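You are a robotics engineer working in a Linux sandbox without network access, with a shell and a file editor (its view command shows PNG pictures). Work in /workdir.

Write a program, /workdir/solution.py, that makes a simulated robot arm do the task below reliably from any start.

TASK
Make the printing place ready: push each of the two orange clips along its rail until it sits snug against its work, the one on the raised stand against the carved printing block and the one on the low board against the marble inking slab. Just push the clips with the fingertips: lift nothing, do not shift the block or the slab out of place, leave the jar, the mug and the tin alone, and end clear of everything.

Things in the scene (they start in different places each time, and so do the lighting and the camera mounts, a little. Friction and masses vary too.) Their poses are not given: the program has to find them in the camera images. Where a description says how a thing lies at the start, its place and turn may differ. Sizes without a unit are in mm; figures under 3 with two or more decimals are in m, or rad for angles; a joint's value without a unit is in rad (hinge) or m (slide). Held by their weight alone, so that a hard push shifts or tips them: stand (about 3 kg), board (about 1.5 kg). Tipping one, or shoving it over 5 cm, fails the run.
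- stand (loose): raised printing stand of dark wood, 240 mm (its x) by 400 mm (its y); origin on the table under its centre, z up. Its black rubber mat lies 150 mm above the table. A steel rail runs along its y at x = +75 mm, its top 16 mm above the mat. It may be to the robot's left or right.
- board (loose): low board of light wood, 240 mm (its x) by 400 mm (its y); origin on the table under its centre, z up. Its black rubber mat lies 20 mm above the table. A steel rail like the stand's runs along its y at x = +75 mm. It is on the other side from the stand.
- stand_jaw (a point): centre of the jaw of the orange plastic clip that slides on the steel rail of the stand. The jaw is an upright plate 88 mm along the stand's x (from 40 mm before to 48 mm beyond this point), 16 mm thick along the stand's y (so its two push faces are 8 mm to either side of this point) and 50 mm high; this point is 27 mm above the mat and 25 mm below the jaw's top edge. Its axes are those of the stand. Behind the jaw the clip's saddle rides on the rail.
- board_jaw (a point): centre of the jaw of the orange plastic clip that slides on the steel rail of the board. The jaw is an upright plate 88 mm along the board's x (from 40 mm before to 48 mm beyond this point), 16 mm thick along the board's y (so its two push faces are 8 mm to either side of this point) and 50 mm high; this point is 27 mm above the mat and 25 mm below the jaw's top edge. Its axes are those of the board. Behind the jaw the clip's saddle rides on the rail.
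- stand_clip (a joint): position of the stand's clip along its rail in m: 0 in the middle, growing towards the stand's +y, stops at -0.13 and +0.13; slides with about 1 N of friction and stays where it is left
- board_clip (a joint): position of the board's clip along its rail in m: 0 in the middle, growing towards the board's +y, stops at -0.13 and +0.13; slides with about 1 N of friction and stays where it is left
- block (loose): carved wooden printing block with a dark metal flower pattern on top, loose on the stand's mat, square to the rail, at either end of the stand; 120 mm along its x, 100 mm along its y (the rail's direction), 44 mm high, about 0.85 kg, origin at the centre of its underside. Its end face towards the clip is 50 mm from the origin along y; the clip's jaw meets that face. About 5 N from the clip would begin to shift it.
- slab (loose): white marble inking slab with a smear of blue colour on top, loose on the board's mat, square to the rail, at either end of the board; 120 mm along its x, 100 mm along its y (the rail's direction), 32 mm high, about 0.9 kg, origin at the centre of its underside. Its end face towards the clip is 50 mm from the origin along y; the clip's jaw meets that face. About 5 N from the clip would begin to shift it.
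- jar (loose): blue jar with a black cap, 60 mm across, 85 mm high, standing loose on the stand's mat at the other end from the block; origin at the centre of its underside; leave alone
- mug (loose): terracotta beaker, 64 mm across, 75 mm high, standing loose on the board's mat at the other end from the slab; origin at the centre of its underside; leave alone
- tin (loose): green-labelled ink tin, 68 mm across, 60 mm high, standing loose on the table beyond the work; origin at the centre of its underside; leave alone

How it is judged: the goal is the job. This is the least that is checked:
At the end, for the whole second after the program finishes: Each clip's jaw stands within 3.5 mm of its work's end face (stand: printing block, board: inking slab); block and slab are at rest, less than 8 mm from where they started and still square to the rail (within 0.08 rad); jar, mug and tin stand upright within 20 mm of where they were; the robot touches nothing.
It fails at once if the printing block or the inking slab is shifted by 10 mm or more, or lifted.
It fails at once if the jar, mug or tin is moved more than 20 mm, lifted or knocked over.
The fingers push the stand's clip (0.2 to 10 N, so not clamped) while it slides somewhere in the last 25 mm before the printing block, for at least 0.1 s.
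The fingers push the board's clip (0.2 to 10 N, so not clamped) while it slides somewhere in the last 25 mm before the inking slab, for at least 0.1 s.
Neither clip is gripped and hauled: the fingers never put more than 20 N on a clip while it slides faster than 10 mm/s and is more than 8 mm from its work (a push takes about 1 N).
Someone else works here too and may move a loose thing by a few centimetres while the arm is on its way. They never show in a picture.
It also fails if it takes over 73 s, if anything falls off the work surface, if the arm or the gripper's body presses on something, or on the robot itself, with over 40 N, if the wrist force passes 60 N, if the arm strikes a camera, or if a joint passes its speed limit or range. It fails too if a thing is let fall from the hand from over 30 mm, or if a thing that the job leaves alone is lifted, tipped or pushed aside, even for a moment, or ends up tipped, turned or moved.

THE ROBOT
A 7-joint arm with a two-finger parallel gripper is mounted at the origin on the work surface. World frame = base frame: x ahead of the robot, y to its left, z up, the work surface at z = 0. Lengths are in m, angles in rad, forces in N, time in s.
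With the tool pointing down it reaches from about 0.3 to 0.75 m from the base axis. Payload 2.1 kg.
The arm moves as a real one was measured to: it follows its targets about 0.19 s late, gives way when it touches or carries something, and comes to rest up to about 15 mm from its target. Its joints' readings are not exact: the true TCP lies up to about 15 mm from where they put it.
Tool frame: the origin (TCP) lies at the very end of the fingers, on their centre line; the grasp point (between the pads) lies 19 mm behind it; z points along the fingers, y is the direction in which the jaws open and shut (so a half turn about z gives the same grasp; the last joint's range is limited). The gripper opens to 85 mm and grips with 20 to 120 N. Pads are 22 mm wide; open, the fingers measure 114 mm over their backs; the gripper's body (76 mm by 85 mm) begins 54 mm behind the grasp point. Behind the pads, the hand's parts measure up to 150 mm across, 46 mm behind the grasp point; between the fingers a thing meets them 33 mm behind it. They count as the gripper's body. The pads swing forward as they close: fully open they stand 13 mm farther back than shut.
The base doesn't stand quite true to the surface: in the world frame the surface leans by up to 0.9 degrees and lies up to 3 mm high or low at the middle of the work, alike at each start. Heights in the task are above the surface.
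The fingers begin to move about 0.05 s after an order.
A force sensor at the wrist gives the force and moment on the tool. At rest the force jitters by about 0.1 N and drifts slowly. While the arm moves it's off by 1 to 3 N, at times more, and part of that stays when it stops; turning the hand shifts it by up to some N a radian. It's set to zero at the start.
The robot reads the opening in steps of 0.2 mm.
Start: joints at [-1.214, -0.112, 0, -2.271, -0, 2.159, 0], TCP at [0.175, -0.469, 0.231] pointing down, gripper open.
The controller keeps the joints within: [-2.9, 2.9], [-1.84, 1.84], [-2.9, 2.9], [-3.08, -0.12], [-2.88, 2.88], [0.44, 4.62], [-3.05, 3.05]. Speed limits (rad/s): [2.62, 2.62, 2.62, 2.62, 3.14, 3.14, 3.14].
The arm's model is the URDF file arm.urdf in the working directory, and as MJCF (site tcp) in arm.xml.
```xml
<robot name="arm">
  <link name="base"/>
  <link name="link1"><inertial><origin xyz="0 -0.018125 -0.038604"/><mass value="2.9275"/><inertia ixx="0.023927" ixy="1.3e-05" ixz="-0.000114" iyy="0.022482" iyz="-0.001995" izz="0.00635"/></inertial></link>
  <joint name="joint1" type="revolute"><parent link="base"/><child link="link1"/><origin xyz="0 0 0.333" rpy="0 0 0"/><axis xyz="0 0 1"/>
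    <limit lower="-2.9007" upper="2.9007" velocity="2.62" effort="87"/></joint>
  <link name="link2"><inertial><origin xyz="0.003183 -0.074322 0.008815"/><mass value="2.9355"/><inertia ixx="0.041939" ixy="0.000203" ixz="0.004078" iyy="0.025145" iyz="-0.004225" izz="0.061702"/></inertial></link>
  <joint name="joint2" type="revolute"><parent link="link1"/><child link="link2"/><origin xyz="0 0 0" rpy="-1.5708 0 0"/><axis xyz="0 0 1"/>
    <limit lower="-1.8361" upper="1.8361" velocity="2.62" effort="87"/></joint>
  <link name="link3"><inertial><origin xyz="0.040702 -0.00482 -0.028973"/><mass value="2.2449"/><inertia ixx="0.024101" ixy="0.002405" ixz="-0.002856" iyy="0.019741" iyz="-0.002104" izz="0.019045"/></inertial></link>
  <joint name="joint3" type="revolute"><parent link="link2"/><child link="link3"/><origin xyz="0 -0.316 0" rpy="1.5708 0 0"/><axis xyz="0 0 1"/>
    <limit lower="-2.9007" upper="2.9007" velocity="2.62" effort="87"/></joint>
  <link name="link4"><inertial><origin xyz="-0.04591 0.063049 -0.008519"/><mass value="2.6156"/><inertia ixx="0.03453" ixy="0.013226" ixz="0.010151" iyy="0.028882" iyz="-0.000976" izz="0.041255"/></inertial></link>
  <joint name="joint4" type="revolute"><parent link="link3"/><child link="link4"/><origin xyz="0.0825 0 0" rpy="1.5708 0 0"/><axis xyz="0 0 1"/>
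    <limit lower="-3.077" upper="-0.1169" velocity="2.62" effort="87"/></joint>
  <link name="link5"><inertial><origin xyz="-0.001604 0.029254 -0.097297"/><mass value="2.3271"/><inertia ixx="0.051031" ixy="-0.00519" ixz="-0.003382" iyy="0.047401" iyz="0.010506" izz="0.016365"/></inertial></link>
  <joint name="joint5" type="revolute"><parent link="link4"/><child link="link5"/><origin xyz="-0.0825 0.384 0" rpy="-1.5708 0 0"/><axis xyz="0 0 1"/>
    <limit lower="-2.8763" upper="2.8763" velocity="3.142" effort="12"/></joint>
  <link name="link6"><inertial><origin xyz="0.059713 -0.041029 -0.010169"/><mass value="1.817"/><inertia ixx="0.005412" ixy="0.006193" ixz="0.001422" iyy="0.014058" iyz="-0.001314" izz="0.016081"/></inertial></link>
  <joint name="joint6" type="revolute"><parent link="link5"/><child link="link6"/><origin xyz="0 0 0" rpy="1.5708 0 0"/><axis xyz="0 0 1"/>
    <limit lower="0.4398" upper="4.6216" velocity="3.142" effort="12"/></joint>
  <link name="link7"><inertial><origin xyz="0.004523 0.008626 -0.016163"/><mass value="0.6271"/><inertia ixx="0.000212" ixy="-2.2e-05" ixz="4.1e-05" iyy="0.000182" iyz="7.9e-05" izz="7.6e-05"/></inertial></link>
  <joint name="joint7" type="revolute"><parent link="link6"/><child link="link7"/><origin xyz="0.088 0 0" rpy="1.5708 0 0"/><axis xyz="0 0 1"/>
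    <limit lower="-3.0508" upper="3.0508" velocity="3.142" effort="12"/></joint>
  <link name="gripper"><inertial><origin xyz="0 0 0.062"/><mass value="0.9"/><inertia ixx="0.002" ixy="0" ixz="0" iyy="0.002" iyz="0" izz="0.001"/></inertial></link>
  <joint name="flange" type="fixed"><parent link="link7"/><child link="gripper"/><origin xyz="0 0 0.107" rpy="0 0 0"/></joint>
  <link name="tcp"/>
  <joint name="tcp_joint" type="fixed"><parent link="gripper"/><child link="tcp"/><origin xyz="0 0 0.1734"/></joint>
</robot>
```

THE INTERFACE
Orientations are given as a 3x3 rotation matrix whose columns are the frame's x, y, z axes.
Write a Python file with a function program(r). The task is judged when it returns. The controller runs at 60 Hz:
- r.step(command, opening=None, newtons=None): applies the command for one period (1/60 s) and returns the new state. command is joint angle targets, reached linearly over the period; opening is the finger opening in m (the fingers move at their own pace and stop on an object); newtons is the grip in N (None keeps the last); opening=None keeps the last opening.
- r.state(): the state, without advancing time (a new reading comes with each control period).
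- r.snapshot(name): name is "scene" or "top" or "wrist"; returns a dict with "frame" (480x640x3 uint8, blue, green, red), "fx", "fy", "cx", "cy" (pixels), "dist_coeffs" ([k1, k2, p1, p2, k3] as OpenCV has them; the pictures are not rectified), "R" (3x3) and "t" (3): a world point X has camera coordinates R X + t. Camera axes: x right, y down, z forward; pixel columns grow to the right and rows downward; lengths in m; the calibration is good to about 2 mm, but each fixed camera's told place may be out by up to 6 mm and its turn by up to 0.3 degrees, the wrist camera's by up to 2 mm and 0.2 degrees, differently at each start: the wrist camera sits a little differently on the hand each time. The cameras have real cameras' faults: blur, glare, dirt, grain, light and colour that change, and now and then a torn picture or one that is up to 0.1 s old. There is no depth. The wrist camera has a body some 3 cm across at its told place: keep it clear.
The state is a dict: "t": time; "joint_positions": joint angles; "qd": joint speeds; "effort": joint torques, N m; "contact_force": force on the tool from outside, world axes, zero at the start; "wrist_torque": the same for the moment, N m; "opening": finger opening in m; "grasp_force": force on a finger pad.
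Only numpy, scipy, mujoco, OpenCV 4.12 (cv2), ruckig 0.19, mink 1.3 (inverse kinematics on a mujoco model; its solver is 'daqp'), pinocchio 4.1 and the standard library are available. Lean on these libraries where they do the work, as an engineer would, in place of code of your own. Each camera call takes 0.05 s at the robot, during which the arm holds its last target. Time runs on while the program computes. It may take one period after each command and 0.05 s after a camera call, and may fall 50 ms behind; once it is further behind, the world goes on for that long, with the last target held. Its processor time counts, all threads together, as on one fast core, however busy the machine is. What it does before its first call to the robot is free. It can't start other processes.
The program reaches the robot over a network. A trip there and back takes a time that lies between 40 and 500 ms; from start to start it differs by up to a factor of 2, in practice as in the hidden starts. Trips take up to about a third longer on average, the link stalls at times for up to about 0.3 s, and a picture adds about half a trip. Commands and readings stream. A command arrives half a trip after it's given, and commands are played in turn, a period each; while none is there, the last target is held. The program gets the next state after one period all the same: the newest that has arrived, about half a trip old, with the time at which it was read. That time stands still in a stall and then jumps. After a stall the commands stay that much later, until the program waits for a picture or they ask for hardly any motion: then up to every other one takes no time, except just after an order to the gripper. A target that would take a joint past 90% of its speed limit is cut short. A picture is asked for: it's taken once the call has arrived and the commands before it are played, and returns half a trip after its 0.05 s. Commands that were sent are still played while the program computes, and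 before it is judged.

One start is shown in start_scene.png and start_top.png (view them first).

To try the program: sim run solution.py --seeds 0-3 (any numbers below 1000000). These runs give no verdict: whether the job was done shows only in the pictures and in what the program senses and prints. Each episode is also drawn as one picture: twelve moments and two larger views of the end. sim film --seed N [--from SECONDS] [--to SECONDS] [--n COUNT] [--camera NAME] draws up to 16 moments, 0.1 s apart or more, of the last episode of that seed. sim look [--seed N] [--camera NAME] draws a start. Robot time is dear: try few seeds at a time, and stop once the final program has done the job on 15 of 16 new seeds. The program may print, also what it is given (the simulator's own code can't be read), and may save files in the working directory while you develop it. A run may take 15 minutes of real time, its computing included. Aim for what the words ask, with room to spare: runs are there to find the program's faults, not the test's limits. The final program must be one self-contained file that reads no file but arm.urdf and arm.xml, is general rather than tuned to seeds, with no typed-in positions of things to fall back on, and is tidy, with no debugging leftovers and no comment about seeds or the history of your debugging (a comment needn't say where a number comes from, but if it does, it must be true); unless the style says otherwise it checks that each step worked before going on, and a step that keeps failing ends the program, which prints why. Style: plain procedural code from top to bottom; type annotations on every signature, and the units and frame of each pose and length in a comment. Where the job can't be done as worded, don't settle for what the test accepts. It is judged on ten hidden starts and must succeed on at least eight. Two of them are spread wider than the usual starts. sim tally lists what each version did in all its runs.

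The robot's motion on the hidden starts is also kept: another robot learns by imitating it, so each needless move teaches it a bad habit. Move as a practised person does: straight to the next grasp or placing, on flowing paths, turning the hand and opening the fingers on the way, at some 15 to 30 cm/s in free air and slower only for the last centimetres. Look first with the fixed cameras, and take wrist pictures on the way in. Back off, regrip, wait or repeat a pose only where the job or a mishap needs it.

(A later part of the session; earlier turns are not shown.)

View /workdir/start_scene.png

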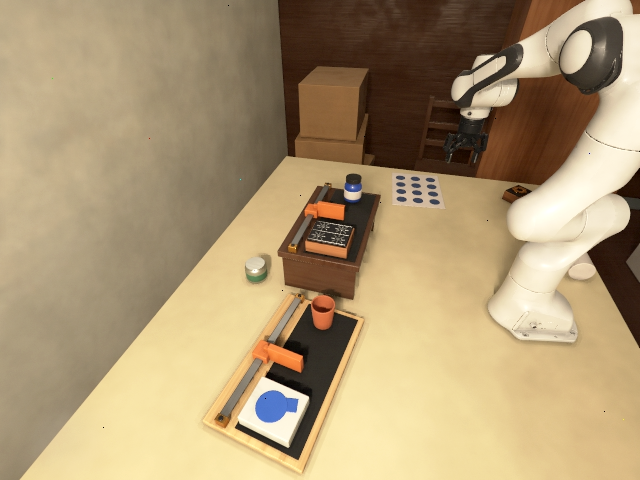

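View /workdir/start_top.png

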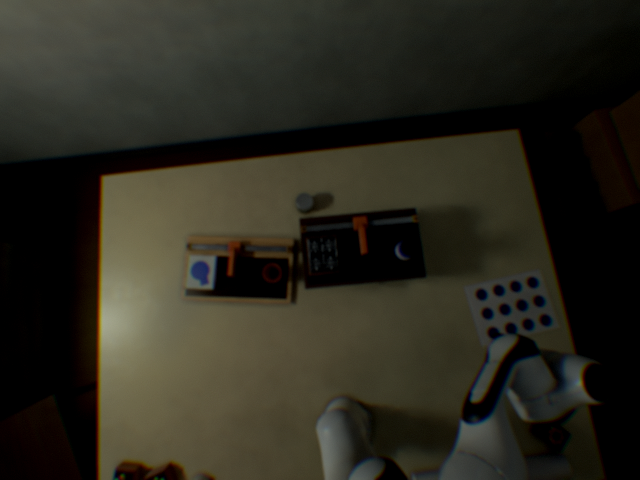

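```bash
cd /workdir; cat > solution.py <<'E'
"""Push the two orange clips along their rails until each sits against its work.

The fixed cameras find the stand and the board and tell at which end each work lies. The
wrist camera corrects this above each clip and measures the gap during the push. The shut
fingertips push until the wrist feels the work, and a last picture confirms the gap is shut.

Units: m, rad, N and s, unless a comment says mm or pixels.
World frame: the robot's base frame.
Rig frame: a "rig" is the stand or the board with what is on it. Its frame has the axes of
the stand or board (y along the rail) and its origin at the centre, level with the mat.
"""
import itertools
from dataclasses import dataclass, field
from typing import Any

import cv2
import mink
import mujoco
import numpy as np
import ruckig

Array = np.ndarray
Colour = tuple[int, int, int]  # blue, green, red
Span = tuple[float, float]  # lowest, highest
Part = tuple[int, bool, Span, Span, Span, Colour]  # body, is a cylinder, x, y, z, colour

# ---------------------------------------------------------------- the things

KINDS = ("stand", "board")
MAT_HEIGHT = {"stand": 0.150, "board": 0.020}  # m above the table
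JAW_HALF = 0.008  # m, half the jaw's thickness along the rail
WORK_HALF = 0.050  # m, half the block's or slab's length along the rail
POT_RADIUS = 0.032  # m; the "pot" is the jar or the mug
PAD_HALF = 0.011  # m, half a finger pad's width

# A rig's state is a vector: the rig frame's X, Y, Z (m) and YAW (rad) in the world frame,
# then the clip's y and the work's and the pot's x and y (m, rig frame).
X, Y, Z, YAW, CLIP, WORK_X, WORK_Y, POT_X, POT_Y = range(9)
FRAME_BODY, CLIP_BODY, WORK_BODY, POT_BODY = range(4)
# m, rig frame: where on the mat a work or a pot can stand; y is counted towards its own end.
MAT_X_RANGE = (-0.055, 0.005)
END_Y_RANGE = (0.080, 0.170)

TABLE, RUBBER, STEEL, BRASS = (140, 195, 210), (25, 25, 27), (150, 150, 150), (50, 150, 190)
ORANGE, DARK_WOOD, LIGHT_WOOD = (45, 115, 240), (40, 52, 85), (95, 155, 205)

# ---------------------------------------------------------------- the motion

PERIOD = 1 / 60  # s
OPENING = 0.003  # m, fingers all but shut
HOVER_HEIGHT = 0.125  # m, TCP above the mat: clear of the jar
PUSH_HEIGHT = 0.032  # m, TCP above the mat: 20 mm below the jaw's top edge
PUSH_X = 0.015  # m, rig frame: where the fingertips meet the jaw
STANDOFF = 0.014  # m between pads and jaw on the way down and up
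LEAST_STANDOFF = 0.005  # m, the same where the pot leaves little room
LOOK_GAP = 0.022  # m, commanded gap between jaw and work at the picture during the push
OVERTRAVEL = 0.016  # m, the most the target leads past the work's face; the arm gives way
SNUG_GAP = 0.003  # m, largest gap in the picture that confirms a felt contact
TRAVEL_SPEED, DESCENT_SPEED, PUSH_SPEED = 0.28, 0.15, 0.07  # m/s
APPROACH_SPEED, CREEP_SPEED = 0.03, 0.01  # m/s
TURN_SPEED = 2.0  # rad/s, last joint
BUMP_FORCE, TOUCH_FORCE = 3.0, 1.5  # N of rise along the rail that stops a fast, a slow push
LANDING_FORCE = 7.0  # N of upward rise that stops a descent
TRIES = 3


class StepFailed(Exception):
    """A step could not be done; the message says why."""


# ================================================================ model of a rig

def rig_parts(kind: str) -> list[Part]:
    """Boxes and upright cylinders of a rig. Spans in mm, rig axes, from their body's origin."""
    wood = DARK_WOOD if kind == "stand" else LIGHT_WOOD
    parts = [
        (FRAME_BODY, False, (-120, 120), (-200, 200), (-20, -1), wood),
        (FRAME_BODY, False, (-108, 45), (-188, 188), (-1, 0), RUBBER),
        (FRAME_BODY, False, (65, 85), (-178, 178), (10, 16), STEEL),
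        (FRAME_BODY, False, (62, 88), (178, 194), (-1, 18), BRASS),
        (FRAME_BODY, False, (62, 88), (-194, -178), (-1, 18), BRASS),
        (CLIP_BODY, False, (-33.5, 54.5), (-8, 8), (2, 52), ORANGE),
        (CLIP_BODY, False, (54, 96), (-22, 22), (5, 29), ORANGE),
    ]
    if kind == "board":
        return parts + [
            (WORK_BODY, False, (-60, 60), (-48.5, 48.5), (0, 32), (215, 220, 225)),  # rounded ends
            (POT_BODY, True, (-30, 30), (-30, 30), (0, 75), (50, 80, 170)),
        ]
    return parts + [
        (FRAME_BODY, False, (-110, 110), (172, 190), (-150, -20), wood),
        (FRAME_BODY, False, (-110, 110), (-190, -172), (-150, -20), wood),
        (WORK_BODY, False, (-60, 60), (-50, 50), (0, 37), (60, 115, 175)),
        (WORK_BODY, False, (-57, 57), (-47, 47), (37, 41), (62, 62, 58)),
        *[(WORK_BODY, False, (-56, 56), (y - 1.5, y + 1.5), (41, 44), (170, 170, 170))
          for y in (-44, 0, 44)],
        (POT_BODY, True, (-30, 30), (-30, 30), (0, 62), (170, 70, 45)),
        (POT_BODY, True, (-30.5, 30.5), (-30.5, 30.5), (10, 40), (215, 220, 220)),
        (POT_BODY, True, (-25, 25), (-25, 25), (68, 85), (45, 45, 45)),
    ]


@dataclass
class Shape:
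    """A rig's parts and points on their edges; m, rig axes, from their body's origin."""
    spans: Array  # part, axis, (lowest, highest)
    bodies: Array
    is_cylinder: Array
    colours: Array  # square roots of values in 0..1
    points: Array
    tangents: Array
    point_parts: Array


def make_shape(kind: str) -> Shape:
    """Sample the edges of every part of a rig."""
    parts = rig_parts(kind)
    spans = np.array([part[2:5] for part in parts]) / 1000
    rows = []
    for index, (span, (body, is_cylinder, *_)) in enumerate(zip(spans, parts)):
        spacing = 0.016 if body == FRAME_BODY else 0.008  # m
        if is_cylinder:
            radius = span[0, 1]
            for angle in np.arange(0, 2 * np.pi, spacing / radius):
                c, s = np.cos(angle), np.sin(angle)
                rows += [[radius * c, radius * s, z, -s, c, 0, index] for z in span[2]]
                rows += [[radius * c, radius * s, z, 0, 0, 1, index]
                         for z in np.arange(span[2, 0] + spacing / 2, span[2, 1], 2 * spacing)]
            continue
        for axis in range(3):
            count = round(np.ptp(span[axis]) / spacing)
            values = list(span)
            values[axis] = np.linspace(*span[axis], 2 * count + 1)[1::2]
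            rows += [[*point, *np.eye(3)[axis], index] for point in itertools.product(*values)]
    table = np.array(rows)
    return Shape(spans, np.array([part[0] for part in parts]), np.array([part[1] for part in parts]),
                 np.sqrt(np.array([part[5] for part in parts]) / 255),
                 table[:, :3], table[:, 3:6], table[:, 6].astype(int))


def make_plan_view(kind: str) -> Array:
    """A rig from above with only what is alike at each start: 1 mm a pixel, +x up, +y left."""
    picture = np.full((280, 440, 3), TABLE, np.float32)
    for body, _, (x0, x1), (y0, y1), (_, top), colour in rig_parts(kind):
        if body in (FRAME_BODY, CLIP_BODY) and top > -10:
            picture[140 - int(x1):140 - int(x0), 220 - int(y1):220 - int(y0)] = colour
    return np.sqrt(cv2.blur(picture, (15, 1)))


SHAPES = {kind: make_shape(kind) for kind in KINDS}
PLAN_PIXEL = 0.008  # m
PLAN_VIEWS = {kind: cv2.resize(make_plan_view(kind), None, fx=0.001 / PLAN_PIXEL,
                               fy=0.001 / PLAN_PIXEL, interpolation=cv2.INTER_AREA) for kind in KINDS}


def turn(yaw: float) -> Array:
    """Rotation by yaw (rad) about z."""
    c, s = np.cos(yaw), np.sin(yaw)
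    return np.array([[c, -s, 0], [s, c, 0], [0, 0, 1]])


def work_side(rig: Array) -> float:
    """+1 if the work lies at the rig's +y end, else -1."""
    return float(np.sign(rig[WORK_Y]))


def rig_point(rig: Array, along: float, height: float) -> Array:
    """World point (m) on the push line, `along` m from the middle towards the work, `height` m up."""
    return rig[:3] + turn(rig[YAW]) @ [PUSH_X, work_side(rig) * along, height]


def along_rail(rig: Array, point: Array) -> float:
    """How far (m) a world point (m) lies from the rig's middle towards the work."""
    return work_side(rig) * float((point - rig[:3]) @ turn(rig[YAW])[:, 1])


def gap_of(rig: Array) -> float:
    """Distance (m) between the jaw and the work's end face."""
    return work_side(rig) * (rig[WORK_Y] - rig[CLIP]) - WORK_HALF - JAW_HALF


def body_origins(rigs: Array) -> Array:
    """Origins (m, rig frame) of the four bodies for each row of rig states."""
    origins = np.zeros((len(rigs), 4, 3))
    origins[:, CLIP_BODY, 1] = rigs[:, CLIP]
    origins[:, WORK_BODY, :2] = rigs[:, [WORK_X, WORK_Y]]
    origins[:, POT_BODY, :2] = rigs[:, [POT_X, POT_Y]]
    return origins


def place(rigs: Array, points: Array, bodies: Array) -> Array:
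    """World points (m) of points given from their bodies' origins, for each row of rig states."""
    x, y, z = np.moveaxis(points + body_origins(rigs)[:, bodies], -1, 0)
    c, s = np.cos(rigs[:, [YAW]]), np.sin(rigs[:, [YAW]])
    return np.stack([c * x - s * y, s * x + c * y, z], -1) + rigs[:, None, :3]


def cast_rays(eye: Array, rays: Array, rig: Array, shape: Shape) -> Array:
    """Distance (m, inf for a miss) to each part along unit rays from eye (m, world frame)."""
    start = (eye - rig[:3]) @ turn(rig[YAW]) - body_origins(rig[None])[0, shape.bodies]
    rays = (rays @ turn(rig[YAW])).T.astype(np.float32) + 1e-9
    planes = (shape.spans - start[:, :, None]).T.astype(np.float32)[..., None] / rays[:, None]
    enter, leave = np.minimum(*planes), np.maximum(*planes)
    round_ = shape.is_cylinder
    flat = (rays[:2] ** 2).sum(0)
    middle = -start[round_, :2] @ rays[:2] / flat
    square = middle ** 2 - ((start[round_, :2] ** 2).sum(1) - shape.spans[round_, 0, 1] ** 2)[:, None] / flat
    chord = np.sign(square) * np.sqrt(np.abs(square))
    enter[0, round_], leave[0, round_] = middle - chord, middle + chord
    enter, leave = enter.max(0), leave.min(0)
    return np.where((enter < leave) & (enter > 0), enter, np.inf)


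# ================================================================ fitting the model to pictures

@dataclass
class View:
    """A picture with its camera; `broad` and `sharp` are its colour gradients (x then y)."""
    shot: dict[str, Any]
    scale: float  # gradient pixels per picture pixel
    broad: Array
    sharp: Array


@dataclass
class Edges:
    """Model edge points that a view should show."""
    points: Array  # m, rig axes, from their body's origin
    bodies: Array
    normals: Array  # unit vectors in the picture
    expected: Array  # unit colour gradients

    def of(self, *bodies: int) -> "Edges":
        """The points on the given bodies."""
        keep = np.isin(self.bodies, bodies)
        return Edges(self.points[keep], self.bodies[keep], self.normals[keep], self.expected[keep])


def take_view(r: Any, camera: str) -> View:
    """Take a picture and work out its gradients, which are zero where nothing can be seen."""
    shot = r.snapshot(camera)
    scale, blurs = (0.5, (2.2, 0.9)) if camera == "wrist" else (1.0, (1.3, 0.8))  # blurs in pixels
    picture = cv2.resize(shot["frame"], None, fx=scale, fy=scale, interpolation=cv2.INTER_AREA)
    picture = cv2.LUT(picture, np.sqrt((np.arange(256, dtype=np.float32) + 4) / 259))
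    gradients = []
    for blur in blurs:
        soft = cv2.GaussianBlur(picture, (0, 0), blur)
        gradient = cv2.merge([cv2.Sobel(soft, -1, 1, 0, scale=blur / 8),
                              cv2.Sobel(soft, -1, 0, 1, scale=blur / 8)])
        gradient[[0, -1]] = gradient[:, [0, -1]] = 0
        if camera == "wrist":
            gradient[int(350 * scale):] = 0  # the hand fills the rows below
        gradients.append(gradient)
    return View(shot, scale, *gradients)


def project(view: View, points: Array) -> Array:
    """Places (gradient pixels: column, row) of world points (m)."""
    shot = view.shot
    local = points @ shot["R"].T + shot["t"]
    flat = local[..., :2] / local[..., 2:]
    square = np.minimum(flat[..., :1] ** 2 + flat[..., 1:] ** 2, 2.0)
    k1, k2 = shot["dist_coeffs"][:2]
    pixels = flat * (1 + k1 * square + k2 * square ** 2) * (shot["fx"], shot["fy"])
    return (pixels + (shot["cx"] + 0.5, shot["cy"] + 0.5)) * view.scale - 0.5


def visible_edges(view: View, rigs: dict[str, Array], kind: str) -> Edges:
    """Edges of one rig that no rig hides and that have different colours on their two sides."""
    shape, rig = SHAPES[kind], rigs[kind]
    bodies = shape.bodies[shape.point_parts]
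    eye = -view.shot["R"].T @ view.shot["t"]  # m, world frame
    world = place(rig[None], shape.points, bodies)[0]
    depth = np.linalg.norm(world - eye, axis=1)
    across = np.cross((world - eye) / depth[:, None], shape.tangents @ turn(rig[YAW]).T)
    slant = np.linalg.norm(across, axis=1) + 1e-9
    across *= (1.3 * depth / view.shot["fx"] / slant)[:, None]  # 1.3 picture pixels long
    normals = project(view, world + across) - project(view, world)
    normals /= np.linalg.norm(normals, axis=1, keepdims=True) + 1e-9

    rays = np.vstack([world + across, world - across]) - eye
    rays /= np.linalg.norm(rays, axis=1, keepdims=True)
    order = sorted(rigs, key=lambda name: name != kind)
    hits = np.vstack([cast_rays(eye, rays, rigs[name], SHAPES[name]) for name in order]
                     + [np.full(len(rays), 9.0, np.float32)])
    colours = np.vstack([SHAPES[name].colours for name in order] + [np.sqrt(np.array(TABLE) / 255)])
    part, distance = hits.argmin(0).reshape(2, -1), hits.min(0).reshape(2, -1)
    own = part == shape.point_parts
    contrast = colours[part[0]] - colours[part[1]]
    strength = np.linalg.norm(contrast, axis=1)
    keep = (own | (distance > 0.985 * depth)).all(0) & own.any(0) & (strength > 0.12) & (slant > 0.4)
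    expected = normals[keep, :, None] * (contrast[keep] / strength[keep, None])[:, None]
    return Edges(shape.points[keep], bodies[keep], normals[keep], expected.reshape(-1, 6).astype(np.float32))


def agreement(view: View, edges: Edges, rigs: Array) -> tuple[Array, Array]:
    """For each row of rig states: the edge points' summed match (-1..1 each), and how many are in view."""
    pixels = np.rint(project(view, place(rigs, edges.points, edges.bodies))).astype(int)
    height, width = view.broad.shape[:2]
    index = pixels[..., 1].clip(0, height - 1) * width + pixels[..., 0].clip(0, width - 1)
    found = view.broad.reshape(-1, 6).take(index, axis=0)
    power = np.einsum("hpk,hpk->hp", found, found)
    match = np.einsum("hpk,pk->hp", found, edges.expected) / np.sqrt(power + 0.03 ** 2)
    return match.sum(1), (power > 0).sum(1)


def search(fits: list[tuple[View, Edges, Array]], body: int,
           ranges: dict[int, tuple[float, float, float]]) -> tuple[Array, float]:
    """Grid search for one body over views, each with its edges and rig state.

    `ranges` gives (lowest, highest, step) of the change to try for state entries, in their units.
    Returns the best change and its mean match, which is marked down when few points are in view.
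    """
    grid = np.meshgrid(*[np.arange(low, high + step / 2, step) for low, high, step in ranges.values()])
    changes = np.zeros((grid[0].size, 9))
    changes[:, list(ranges)] = np.stack([values.ravel() for values in grid], 1)
    total, count = np.sum([agreement(view, edges.of(body), rig + changes) for view, edges, rig in fits], 0)
    best = total.argmax()
    return changes[best], float(total[best] / max(count[best], 20))


def refine(view: View, edges: Edges, rig: Array, spread: Array, reaches: tuple[int, ...]) -> Array:
    """Pull the edges onto the gradient peaks within `reaches` pixels, by robust least squares.

    `spread` is how far each state entry is expected to change, in its unit.
    """
    state = rig.copy()
    column = np.arange(len(edges.points))
    for reach in reaches:
        pixels = project(view, place(np.vstack([state, state + 1e-4 * np.eye(9)]), edges.points, edges.bodies))
        jacobian = ((pixels[1:] - pixels[0]) * edges.normals).sum(-1).T / 1e-4
        offsets = np.arange(-reach - 1, reach + 2)
        lines = (pixels[0] + offsets[:, None, None] * edges.normals).astype(np.float32)
        response = (cv2.remap(view.sharp, lines, None, cv2.INTER_LINEAR) * edges.expected).sum(-1)
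        row = response[1:-1].argmax(0) + 1
        before, peak, after = (response[row + shift, column] for shift in (-1, 0, 1))
        is_peak = (peak >= before) & (peak >= after) & (peak > 0)
        error = offsets[row] + is_peak * 0.5 * (before - after) / np.minimum(before - 2 * peak + after, -1e-6)
        trust = is_peak * peak ** 2 / (peak ** 2 + 0.02 ** 2)
        change = np.zeros(9)
        for _ in range(4):
            weight = 0.25 * trust / (1 + (2.5 * (error - jacobian @ change) / reach) ** 2)
            change = np.linalg.solve(jacobian.T @ (jacobian * weight[:, None]) + np.diag(spread ** -2.0),
                                     jacobian.T @ (weight * error) + (rig - state) / spread ** 2)
        state += change
    return state


def end_ranges(rig: Array, x_index: int, step: float) -> dict[int, tuple[float, float, float]]:
    """Changes (m) that take the work or the pot, named by its x entry, all over its end of the mat."""
    x, y = rig[x_index], rig[x_index + 1]
    low, high = np.sort(np.sign(y) * np.array(END_Y_RANGE))
    return {x_index: (MAT_X_RANGE[0] - x, MAT_X_RANGE[1] - x, 0.004), x_index + 1: (low - y, high - y, step)}


def with_work_at(rig: Array, side: float) -> Array:
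    """The rig state with the work in the middle of the +y or -y end, and the pot at the other."""
    x, y = np.mean(MAT_X_RANGE), side * np.mean(END_Y_RANGE)  # m, rig frame
    return np.array([*rig[:WORK_X], x, y, x, -y])


# ================================================================ looking

def sweep_table(top: View) -> dict[str, Array]:
    """Rough states of both rigs, from matching their plan views over the table in the top picture."""
    picture = np.sqrt(cv2.GaussianBlur(top.shot["frame"], (0, 0), 0.8).astype(np.float32))
    x, y = np.meshgrid(np.arange(1.0, 0.1, -PLAN_PIXEL), np.arange(0.8, -0.8, -PLAN_PIXEL), indexing="ij")
    best: dict[tuple[str, int], tuple[float, Array]] = {}
    for kind, yaw in itertools.product(KINDS, np.linspace(-0.5, 0.5, 11)):
        centre = np.array([x.mean(), 0, MAT_HEIGHT[kind]])  # m, world frame
        plane = np.stack([x - x.mean(), y, np.zeros_like(x)], -1) @ turn(yaw).T + centre
        plan = cv2.remap(picture, project(top, plane + [0, 0, 0.01]).astype(np.float32), None, cv2.INTER_LINEAR)
        match = cv2.matchTemplate(plan, PLAN_VIEWS[kind], cv2.TM_CCOEFF_NORMED)
        rows, columns = (size // 2 for size in PLAN_VIEWS[kind].shape[:2])
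        places = plane[rows:rows + match.shape[0], columns:columns + match.shape[1]].reshape(-1, 3)
        for half in (-1, 1):
            scores = np.where(half * places[:, 1] > 0, match.ravel(), -1)
            if (kind, half) not in best or scores.max() > best[kind, half][0]:
                best[kind, half] = scores.max(), np.array([*places[scores.argmax()], yaw, 0])
    half = max((-1, 1), key=lambda h: best["stand", h][0] + best["board", -h][0])
    return {"stand": with_work_at(best["stand", half][1], 1), "board": with_work_at(best["board", -half][1], 1)}


def fit_fixed_views(views: list[View], rigs: dict[str, Array], kind: str) -> tuple[Array, bool]:
    """One rig's state from the fixed views, and whether it is sure, above all the work's end.

    Each view gets its own pose of the rig, as the cameras' told places differ a little.
    """
    fits = []
    for view in views:
        edges = visible_edges(view, rigs, kind)
        change, _ = search([(view, edges, rigs[kind])], FRAME_BODY,
                           {X: (-0.02, 0.02, 0.004), Y: (-0.024, 0.024, 0.004), YAW: (-0.075, 0.075, 0.025)})
        spread = np.array([0.005, 0.005, 0.003, 0.03, 1, 1, 1, 1, 1])
        fits.append((view, edges, refine(view, edges.of(FRAME_BODY), rigs[kind] + change, spread, (2, 2))))
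    slide, clip_match = search(fits, CLIP_BODY, {CLIP: (-0.08, 0.08, 0.002)})

    options = []
    for side in (-1, 1):
        states = [with_work_at(rig + slide, side) for _, _, rig in fits]
        trial = [(view, visible_edges(view, {**rigs, kind: rig}, kind), rig) for view, rig in zip(views, states)]
        work, work_match = search(trial, WORK_BODY, end_ranges(states[0], WORK_X, 0.003))
        pot, pot_match = search(trial, POT_BODY, end_ranges(states[0], POT_X, 0.003))
        options.append((work_match + pot_match, np.mean(states, 0) + work + pot))
    (worse, _), (better, rig) = sorted(options, key=lambda option: option[0])
    return rig, clip_match > 0.3 and better - worse > 0.1


def survey(r: Any) -> dict[str, Array]:
    """States of both rigs from the fixed cameras."""
    for _ in range(TRIES):
        views = [take_view(r, "top"), take_view(r, "scene")]
        rigs = sweep_table(views[0])
        sure = []
        for kind in KINDS:
            rigs[kind], is_sure = fit_fixed_views(views, rigs, kind)
            sure.append(is_sure)
        if all(sure):
            return rigs
    raise StepFailed("the fixed cameras do not show clearly both clips and the ends their works lie at")


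def look_from_above(r: Any, kind: str, rig: Array) -> Array:
    """The rig's state from a wrist picture above the clip, allowing for things having been moved."""
    for _ in range(TRIES):
        view = take_view(r, "wrist")
        edges = visible_edges(view, {kind: rig}, kind)
        change, frame_match = search([(view, edges, rig)], FRAME_BODY,
                                     {X: (-0.06, 0.06, 0.003), Z: (-0.018, 0.018, 0.009), YAW: (-0.24, 0.24, 0.03)})
        seen = rig + change
        slide, _ = search([(view, edges, seen)], CLIP_BODY, {CLIP: (-0.07, 0.07, 0.0015)})
        seen[:3] += turn(seen[YAW])[:, 1] * slide[CLIP]  # the clip stays put on its rail: the rig is off
        edges = visible_edges(view, {kind: seen}, kind)
        spread = np.array([0.005, 0.005, 0.008, 0.03, 1e-5, 1, 1, 1, 1])
        seen = refine(view, edges.of(FRAME_BODY, CLIP_BODY), seen, spread, (5, 3, 2))
        _, clip_match = search([(view, edges, seen)], CLIP_BODY, {CLIP: (0, 0, 1)})
        if frame_match < 0.25 or clip_match < 0.4:
            continue
        for body, x_index in ((WORK_BODY, WORK_X), (POT_BODY, POT_X)):
            change, match = search([(view, edges, seen)], body, end_ranges(seen, x_index, 0.002))
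            if match > 0.45 and change[x_index + 1] * seen[x_index + 1] < 0:
                seen += change  # it stands nearer to the clip than was thought
        return seen
    raise StepFailed(f"the wrist camera does not find the {kind}'s clip")


def look_at_gap(r: Any, arm: "Arm", kind: str, rig: Array) -> tuple[Array, bool]:
    """The rig's state with clip and work measured during the push, and whether both were found."""
    view = take_view(r, "wrist")
    side, seen = work_side(rig), rig.copy()
    pushed_to = along_rail(rig, read_tcp(arm, r.state())) + PAD_HALF + JAW_HALF  # m
    seen[CLIP] = side * max(pushed_to, side * rig[CLIP])
    if gap_of(seen) < 0:
        seen[WORK_Y] -= side * gap_of(seen)
    edges = visible_edges(view, {kind: seen}, kind)
    slide, clip_match = search([(view, edges, seen)], CLIP_BODY, {CLIP: (-0.012, 0.012, 0.001)})
    seen += slide
    low, high = np.sort(side * np.array([-gap_of(seen) - 0.004, 0.025]))
    change, work_match = search([(view, edges, seen)], WORK_BODY,
                                {**end_ranges(seen, WORK_X, 0.001), WORK_Y: (low, high, 0.001)})
    found = clip_match > 0.3 and work_match > 0.3
    if found:
        seen += change
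        spread = np.array([0.002, 1e-5, 0.002, 0.01, 0.003, 0.003, 0.003, 1, 1])
        seen = refine(view, visible_edges(view, {kind: seen}, kind).of(FRAME_BODY, CLIP_BODY, WORK_BODY),
                      seen, spread, (4, 3, 2))
    return np.array([*rig[:CLIP], *seen[CLIP:]]), found


# ================================================================ moving

@dataclass
class Arm:
    """The arm's model and its last target, with the tool pointing straight down."""
    configuration: mink.Configuration
    tasks: list[mink.Task]
    reading: mujoco.MjData
    target: Array  # m, TCP in the world frame
    yaw: float  # rad, heading of the tool's x axis in the world frame
    speed: float = 0.0  # m/s, of the target along its path
    forces: list[Array] = field(default_factory=list)  # N, world axes, one per reading
    read_at: float = -1.0  # s


def make_arm(model: mujoco.MjModel, joints: Array) -> Arm:
    """An arm whose target is where the given joint angles (rad) put it."""
    configuration = mink.Configuration(model, np.array(joints))
    tool = mink.FrameTask("tcp", "site", position_cost=1.0, orientation_cost=0.5)
    elbow = mink.PostureTask(model, cost=[0, 0, 0.02, 0, 0, 0, 0])
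    elbow.set_target(np.zeros(7))
    pose = configuration.get_transform_frame_to_world("tcp", "site")
    return Arm(configuration, [tool, elbow], mujoco.MjData(model), pose.translation(),
               pose.rotation().compute_yaw_radians())


def read_tcp(arm: Arm, state: dict[str, Any]) -> Array:
    """Where the joint readings put the TCP (m, world frame)."""
    arm.reading.qpos[:] = state["joint_positions"]
    mujoco.mj_kinematics(arm.configuration.model, arm.reading)
    return arm.reading.site("tcp").xpos.copy()


def command(r: Any, arm: Arm, target: Array, yaw: float) -> None:
    """Send the TCP to target (m, world frame) and yaw (rad) for one period, and note the force."""
    rotation = mink.SO3.from_z_radians(yaw) @ mink.SO3.from_x_radians(np.pi)
    arm.tasks[0].set_target(mink.SE3.from_rotation_and_translation(rotation, target))
    for _ in range(2):
        arm.configuration.integrate_inplace(mink.solve_ik(arm.configuration, arm.tasks, 1.0, "daqp", 1e-6), 1.0)
    arm.target, arm.yaw = target, yaw
    state = r.step(arm.configuration.q, opening=OPENING, newtons=20)
    if state["t"] > arm.read_at:
        arm.forces.append(np.array(state["contact_force"]))
        arm.read_at = state["t"]


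def force_rise(arm: Arm) -> Array:
    """The latest force less its usual value over the last second (N, world axes)."""
    return np.mean(arm.forces[-4:], 0) - np.median(arm.forces[-60:], 0)


def rounded_path(corners: list[Array], radii: list[float]) -> Array:
    """Points (m, world frame) along a polyline whose inner corners are cut from `radii` m away."""
    points = [corners[0]]
    u = np.linspace(0, 1, 40)[:, None]
    for index, radius in enumerate(radii, 1):
        corner = corners[index]
        back, ahead = points[-1] - corner, corners[index + 1] - corner
        share = 1.0 if index == len(radii) else 0.5
        start = corner + back * min(1.0, radius / (np.linalg.norm(back) + 1e-9))
        end = corner + ahead * min(share, radius / (np.linalg.norm(ahead) + 1e-9))
        points += list((1 - u) ** 2 * start + 2 * u * (1 - u) * corner + u ** 2 * end)
    return np.array([*points, corners[-1]])


def follow(r: Any, arm: Arm, path: Array, speed: float, end_speed: float = 0.0, yaw: float | None = None,
           turn_from: float = 0.0, limits: tuple[Array, ...] = (), acceleration: float = 0.8) -> bool:
    """Move the target along a path (m, world frame) at up to `speed` m/s and `acceleration` m/s^2.

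    The hand turns to `yaw` (rad, world frame) once `turn_from` m of the path are done. Each of
    `limits` is a force (N, world axes): a rise of that much in that direction stops the move,
    and the result is then False.
    """
    arc = np.concatenate([[0], np.cumsum(np.linalg.norm(np.diff(path, axis=0), axis=1))])
    start_yaw, swing = arm.yaw, 0.0 if yaw is None else yaw - arm.yaw
    turn_length = max(0.95 * arc[-1] - turn_from, 1e-3)  # m
    if abs(swing) > 0.5:
        base_swing = np.arctan2(path[-1, 1], path[-1, 0]) - np.arctan2(path[0, 1], path[0, 0])
        speed = min(speed, TURN_SPEED / (1.5 * abs(swing) / turn_length + abs(base_swing) / arc[-1]))
    request, profile = ruckig.InputParameter(1), ruckig.Trajectory(1)
    request.current_velocity, request.target_velocity = [min(arm.speed, speed)], [end_speed]
    request.current_position, request.target_position = [0.0], [arc[-1]]
    request.max_velocity, request.max_acceleration, request.max_jerk = [speed], [acceleration], [8 * acceleration]
    ruckig.Ruckig(1).calculate(request, profile)
    for time in np.arange(PERIOD, profile.duration + PERIOD, PERIOD):
        (done,), (arm.speed,), _ = profile.at_time(min(time, profile.duration))
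        u = np.clip((done - turn_from) / turn_length, 0, 1)
        command(r, arm, np.array([np.interp(done, arc, axis) for axis in path.T]),
                start_yaw + swing * u * u * (3 - 2 * u))
        if any(force_rise(arm) @ limit > limit @ limit for limit in limits):
            arm.speed = 0.0
            return False
    return True


def hand_yaw(rig: Array) -> float:
    """Heading (rad, world frame) of the tool's x axis that puts the wrist camera over the gap."""
    return rig[YAW] - work_side(rig) * np.pi / 2


def behind_jaw(rig: Array) -> float:
    """Where the TCP comes down (m from the rig's middle towards the work), between jaw and pot."""
    side = work_side(rig)
    back_face = side * rig[CLIP] - JAW_HALF
    room = back_face - side * rig[POT_Y] - POT_RADIUS - 2 * PAD_HALF
    return back_face - PAD_HALF - float(np.clip(room / 3, LEAST_STANDOFF, STANDOFF))


def way_out(arm: Arm, rig: Array, height: float) -> list[Array]:
    """Corners (m, world frame) from the target, off the jaw and up to `height` m (world z)."""
    off = arm.target - work_side(rig) * STANDOFF * turn(rig[YAW])[:, 1] + [0, 0, STANDOFF]
    return [arm.target, off, np.array([*off[:2], height])]


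# ================================================================ the job

def go_above(r: Any, arm: Arm, rigs: dict[str, Array], kind: str, leaving: str | None) -> None:
    """Travel to above the place behind a clip, from the start or from the other clip."""
    rig = rigs[kind]
    goal = rig_point(rig, behind_jaw(rig), HOVER_HEIGHT)  # m, world frame
    clear = rigs["stand"][Z] + HOVER_HEIGHT  # m, world z that passes over everything
    if leaving is None:
        via = arm.target + (goal - arm.target) * [0.4, 0.4, 1.0 if kind == "stand" else 0.4]
        path, turn_from = rounded_path([arm.target, via, goal], [0.2]), 0.0
    elif kind == "stand":
        path, turn_from = rounded_path([*way_out(arm, rigs[leaving], goal[2]), goal], [0.02, 0.13]), 0.06
    else:
        corners = way_out(arm, rigs[leaving], clear)
        heading = (goal - corners[-1])[:2] / np.linalg.norm((goal - corners[-1])[:2])
        via = np.array([*(goal[:2] - 0.06 * heading), clear])
        path, turn_from = rounded_path([*corners, via, goal], [0.02, 0.06, 0.10]), 0.06
    follow(r, arm, path, TRAVEL_SPEED, yaw=hand_yaw(rig), turn_from=turn_from)


def come_down(r: Any, arm: Arm, kind: str, rig: Array) -> Array:
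    """Look, then bring the fingertips down behind the jaw, heading into the push. Returns the rig's state."""
    for _ in range(TRIES):
        rig = look_from_above(r, kind, rig)
        start = behind_jaw(rig)
        if start - PAD_HALF < work_side(rig) * rig[POT_Y] + POT_RADIUS + 0.002:
            raise StepFailed(f"there is no room for the fingers behind the {kind}'s clip")
        corners = [arm.target, rig_point(rig, start, HOVER_HEIGHT - 0.03), rig_point(rig, start, PUSH_HEIGHT),
                   rig_point(rig, start + 0.008, PUSH_HEIGHT)]
        if follow(r, arm, rounded_path(corners, [0.03, 0.015]), DESCENT_SPEED, end_speed=0.04,
                  yaw=hand_yaw(rig), limits=(np.array([0, 0, LANDING_FORCE]),)):
            return rig
        follow(r, arm, np.array([arm.target, [*arm.target[:2], rig[Z] + HOVER_HEIGHT]]), DESCENT_SPEED)
    raise StepFailed(f"the fingers keep landing on something behind the {kind}'s clip")


def push_to(r: Any, arm: Arm, rig: Array, gap: float, speed: float, end_speed: float, force: float) -> bool:
    """Push at `speed` m/s until the target leaves `gap` m to the work. False if `force` N more is felt."""
    along = abs(rig[WORK_Y]) - WORK_HALF - gap - 2 * JAW_HALF - PAD_HALF  # m
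    if along < along_rail(rig, arm.target) + 0.003:
        return True
    against = -work_side(rig) * turn(rig[YAW])[:, 1]
    return follow(r, arm, np.array([arm.target, rig_point(rig, along, PUSH_HEIGHT)]), speed, end_speed,
                  limits=(force * against,))


def ease_off(r: Any, arm: Arm, rig: Array) -> float:
    """Take the target back to where the hand stands; returns that place (m along the rail)."""
    stands = along_rail(rig, read_tcp(arm, r.state()))
    follow(r, arm, np.array([arm.target, rig_point(rig, stands, PUSH_HEIGHT)]), PUSH_SPEED, acceleration=3.0)
    return stands


def push_clip(r: Any, arm: Arm, kind: str, rig: Array) -> Array:
    """Push the clip until the work is felt and the gap is seen shut. Returns the rig's state."""
    if not push_to(r, arm, rig, LOOK_GAP, PUSH_SPEED, APPROACH_SPEED, BUMP_FORCE):
        ease_off(r, arm, rig)
    rig, found = look_at_gap(r, arm, kind, rig)
    last_stop = np.inf  # m along the rail
    for _ in range(TRIES + 1):
        free = not found or push_to(r, arm, rig, 0.001, APPROACH_SPEED, CREEP_SPEED, TOUCH_FORCE)
        felt = not (free and push_to(r, arm, rig, -OVERTRAVEL, CREEP_SPEED, 0.0, TOUCH_FORCE))
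        stop = ease_off(r, arm, rig)
        rig, found = look_at_gap(r, arm, kind, rig)
        stopped_twice = abs(stop - last_stop) < 0.0015
        if felt and ((found and gap_of(rig) < SNUG_GAP) or (stopped_twice and gap_of(rig) < 3 * SNUG_GAP)):
            print(f"{kind}: clip against its work, gap in the picture {1000 * gap_of(rig):.1f} mm")
            return rig
        last_stop = stop if felt else np.inf
    raise StepFailed(f"the {kind}'s clip does not come to rest against its work")


def rise_clear(r: Any, arm: Arm, rig: Array) -> None:
    """Take the hand off the jaw and up, and check that it got there."""
    if arm.target[2] < rig[Z] + HOVER_HEIGHT / 2:
        follow(r, arm, rounded_path(way_out(arm, rig, rig[Z] + HOVER_HEIGHT), [0.02]), TRAVEL_SPEED)
    for _ in range(60):
        if read_tcp(arm, r.state())[2] > arm.target[2] - 0.015:
            return
        command(r, arm, arm.target, arm.yaw)
    print("the hand did not rise clear")


def program(r: Any) -> None:
    """Set both clips, the nearer one first."""
    model = mujoco.MjModel.from_xml_path("arm.xml")
    arm = make_arm(model, r.state()["joint_positions"])
    rigs: dict[str, Array] = {}
    at = None  # the rig that the hand is over
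    try:
        rigs = survey(r)
        for kind in sorted(KINDS, key=lambda name: np.linalg.norm(rigs[name][:2] - arm.target[:2])):
            go_above(r, arm, rigs, kind, leaving=at)
            at = kind
            rigs[kind] = come_down(r, arm, kind, rigs[kind])
            rigs[kind] = push_clip(r, arm, kind, rigs[kind])
    except StepFailed as reason:
        print(f"stopped: {reason}")
    if at is not None:
        rise_clear(r, arm, rigs[at])
E
cat > off.py <<'E'
# offline perception check on saved pictures
import pickle,time,sys,glob,numpy as np,cv2,mujoco
import solution as S
np.set_printoptions(suppress=True,linewidth=200)
_s=S.search; L=[]
def sp(f,b,r):
    c,m=_s(f,b,r); L.append('%s%.2f'%('FCWP'[b],m)); return c,m
S.search=sp
class R:
    def __init__(s,pics): s.p=pics
    def snapshot(s,n): s.l=[p for p in s.p if p['name']==n][0]; return s.l
    def state(s): return s.l['state']
def draw(sh,kind,rig,gam=.6):
    v=S.take_view(R([sh]),sh['name']); e=S.visible_edges(v,{kind:rig},kind)
    im=(255*(sh['frame']/255.)**gam).astype(np.uint8)
    for p,b in zip((S.project(v,S.place(rig[None],e.points,e.bodies))[0]+.5)/v.scale-.5,e.bodies):
        if abs(p).max()<2000: cv2.circle(im,tuple(np.rint(p).astype(int).tolist()),2 if v.scale<1 else 0,[(0,255,0),(255,0,0),(255,0,255),(255,255,0)][b],-1)
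    return im
def flush():
    s=' '.join(L); L.clear(); return s
if __name__=='__main__':
    for i in range(8):
        d=pickle.load(open('data/s%d.pkl'%i,'rb')); t=time.process_time(); rigs=S.survey(R(d)); print(i,round(time.process_time()-t,2),flush())
        for k in rigs: print('   ',k,np.round(rigs[k]*1000))
    arm=S.make_arm(mujoco.MjModel.from_xml_path('arm.xml'),d[0]['state']['joint_positions']); rows=[]
    for i in(0,1,5):
        o,log,pics=pickle.load(open('data/p%d.pkl'%i,'rb')); rigs=S.survey(R(pics)); flush()
        for k in rigs:
            rig=rigs[k]; row=[]
            for tag in('hover','mid','end'):
                r=R([p for p in pics if p['tag']==k+'_'+tag]); t=time.process_time()
                rig,f=(S.look_from_above(r,k,rig),1) if tag=='hover' else S.look_at_gap(r,arm,k,rig)
                print(i,k,tag,round(time.process_time()-t,3),np.round(rig*1000),f,'gap %.1f'%(S.gap_of(rig)*1000),flush()); row.append(draw(r.l,k,rig)[:360])
            rows.append(np.hstack(row))
    cv2.imwrite('a.png',np.vstack(rows))
E
OMP_NUM_THREADS=1 OPENBLAS_NUM_THREADS=1 python off.py
```

View /workdir/a.png

```text
Traceback (most recent call last):
  File "/workdir/off.py", line 23, in <module>
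    d=pickle.load(open('data/s%d.pkl'%i,'rb')); t=time.process_time(); rigs=S.survey(R(d)); print(i,round(time.process_time()-t,2),flush())
                                                                            ~~~~~~~~^^^^^^
  File "/workdir/solution.py", line 420, in survey
    raise StepFailed("the fixed cameras do not show clearly both clips and the ends their works lie at")
solution.StepFailed: the fixed cameras do not show clearly both clips and the ends their works lie at
```

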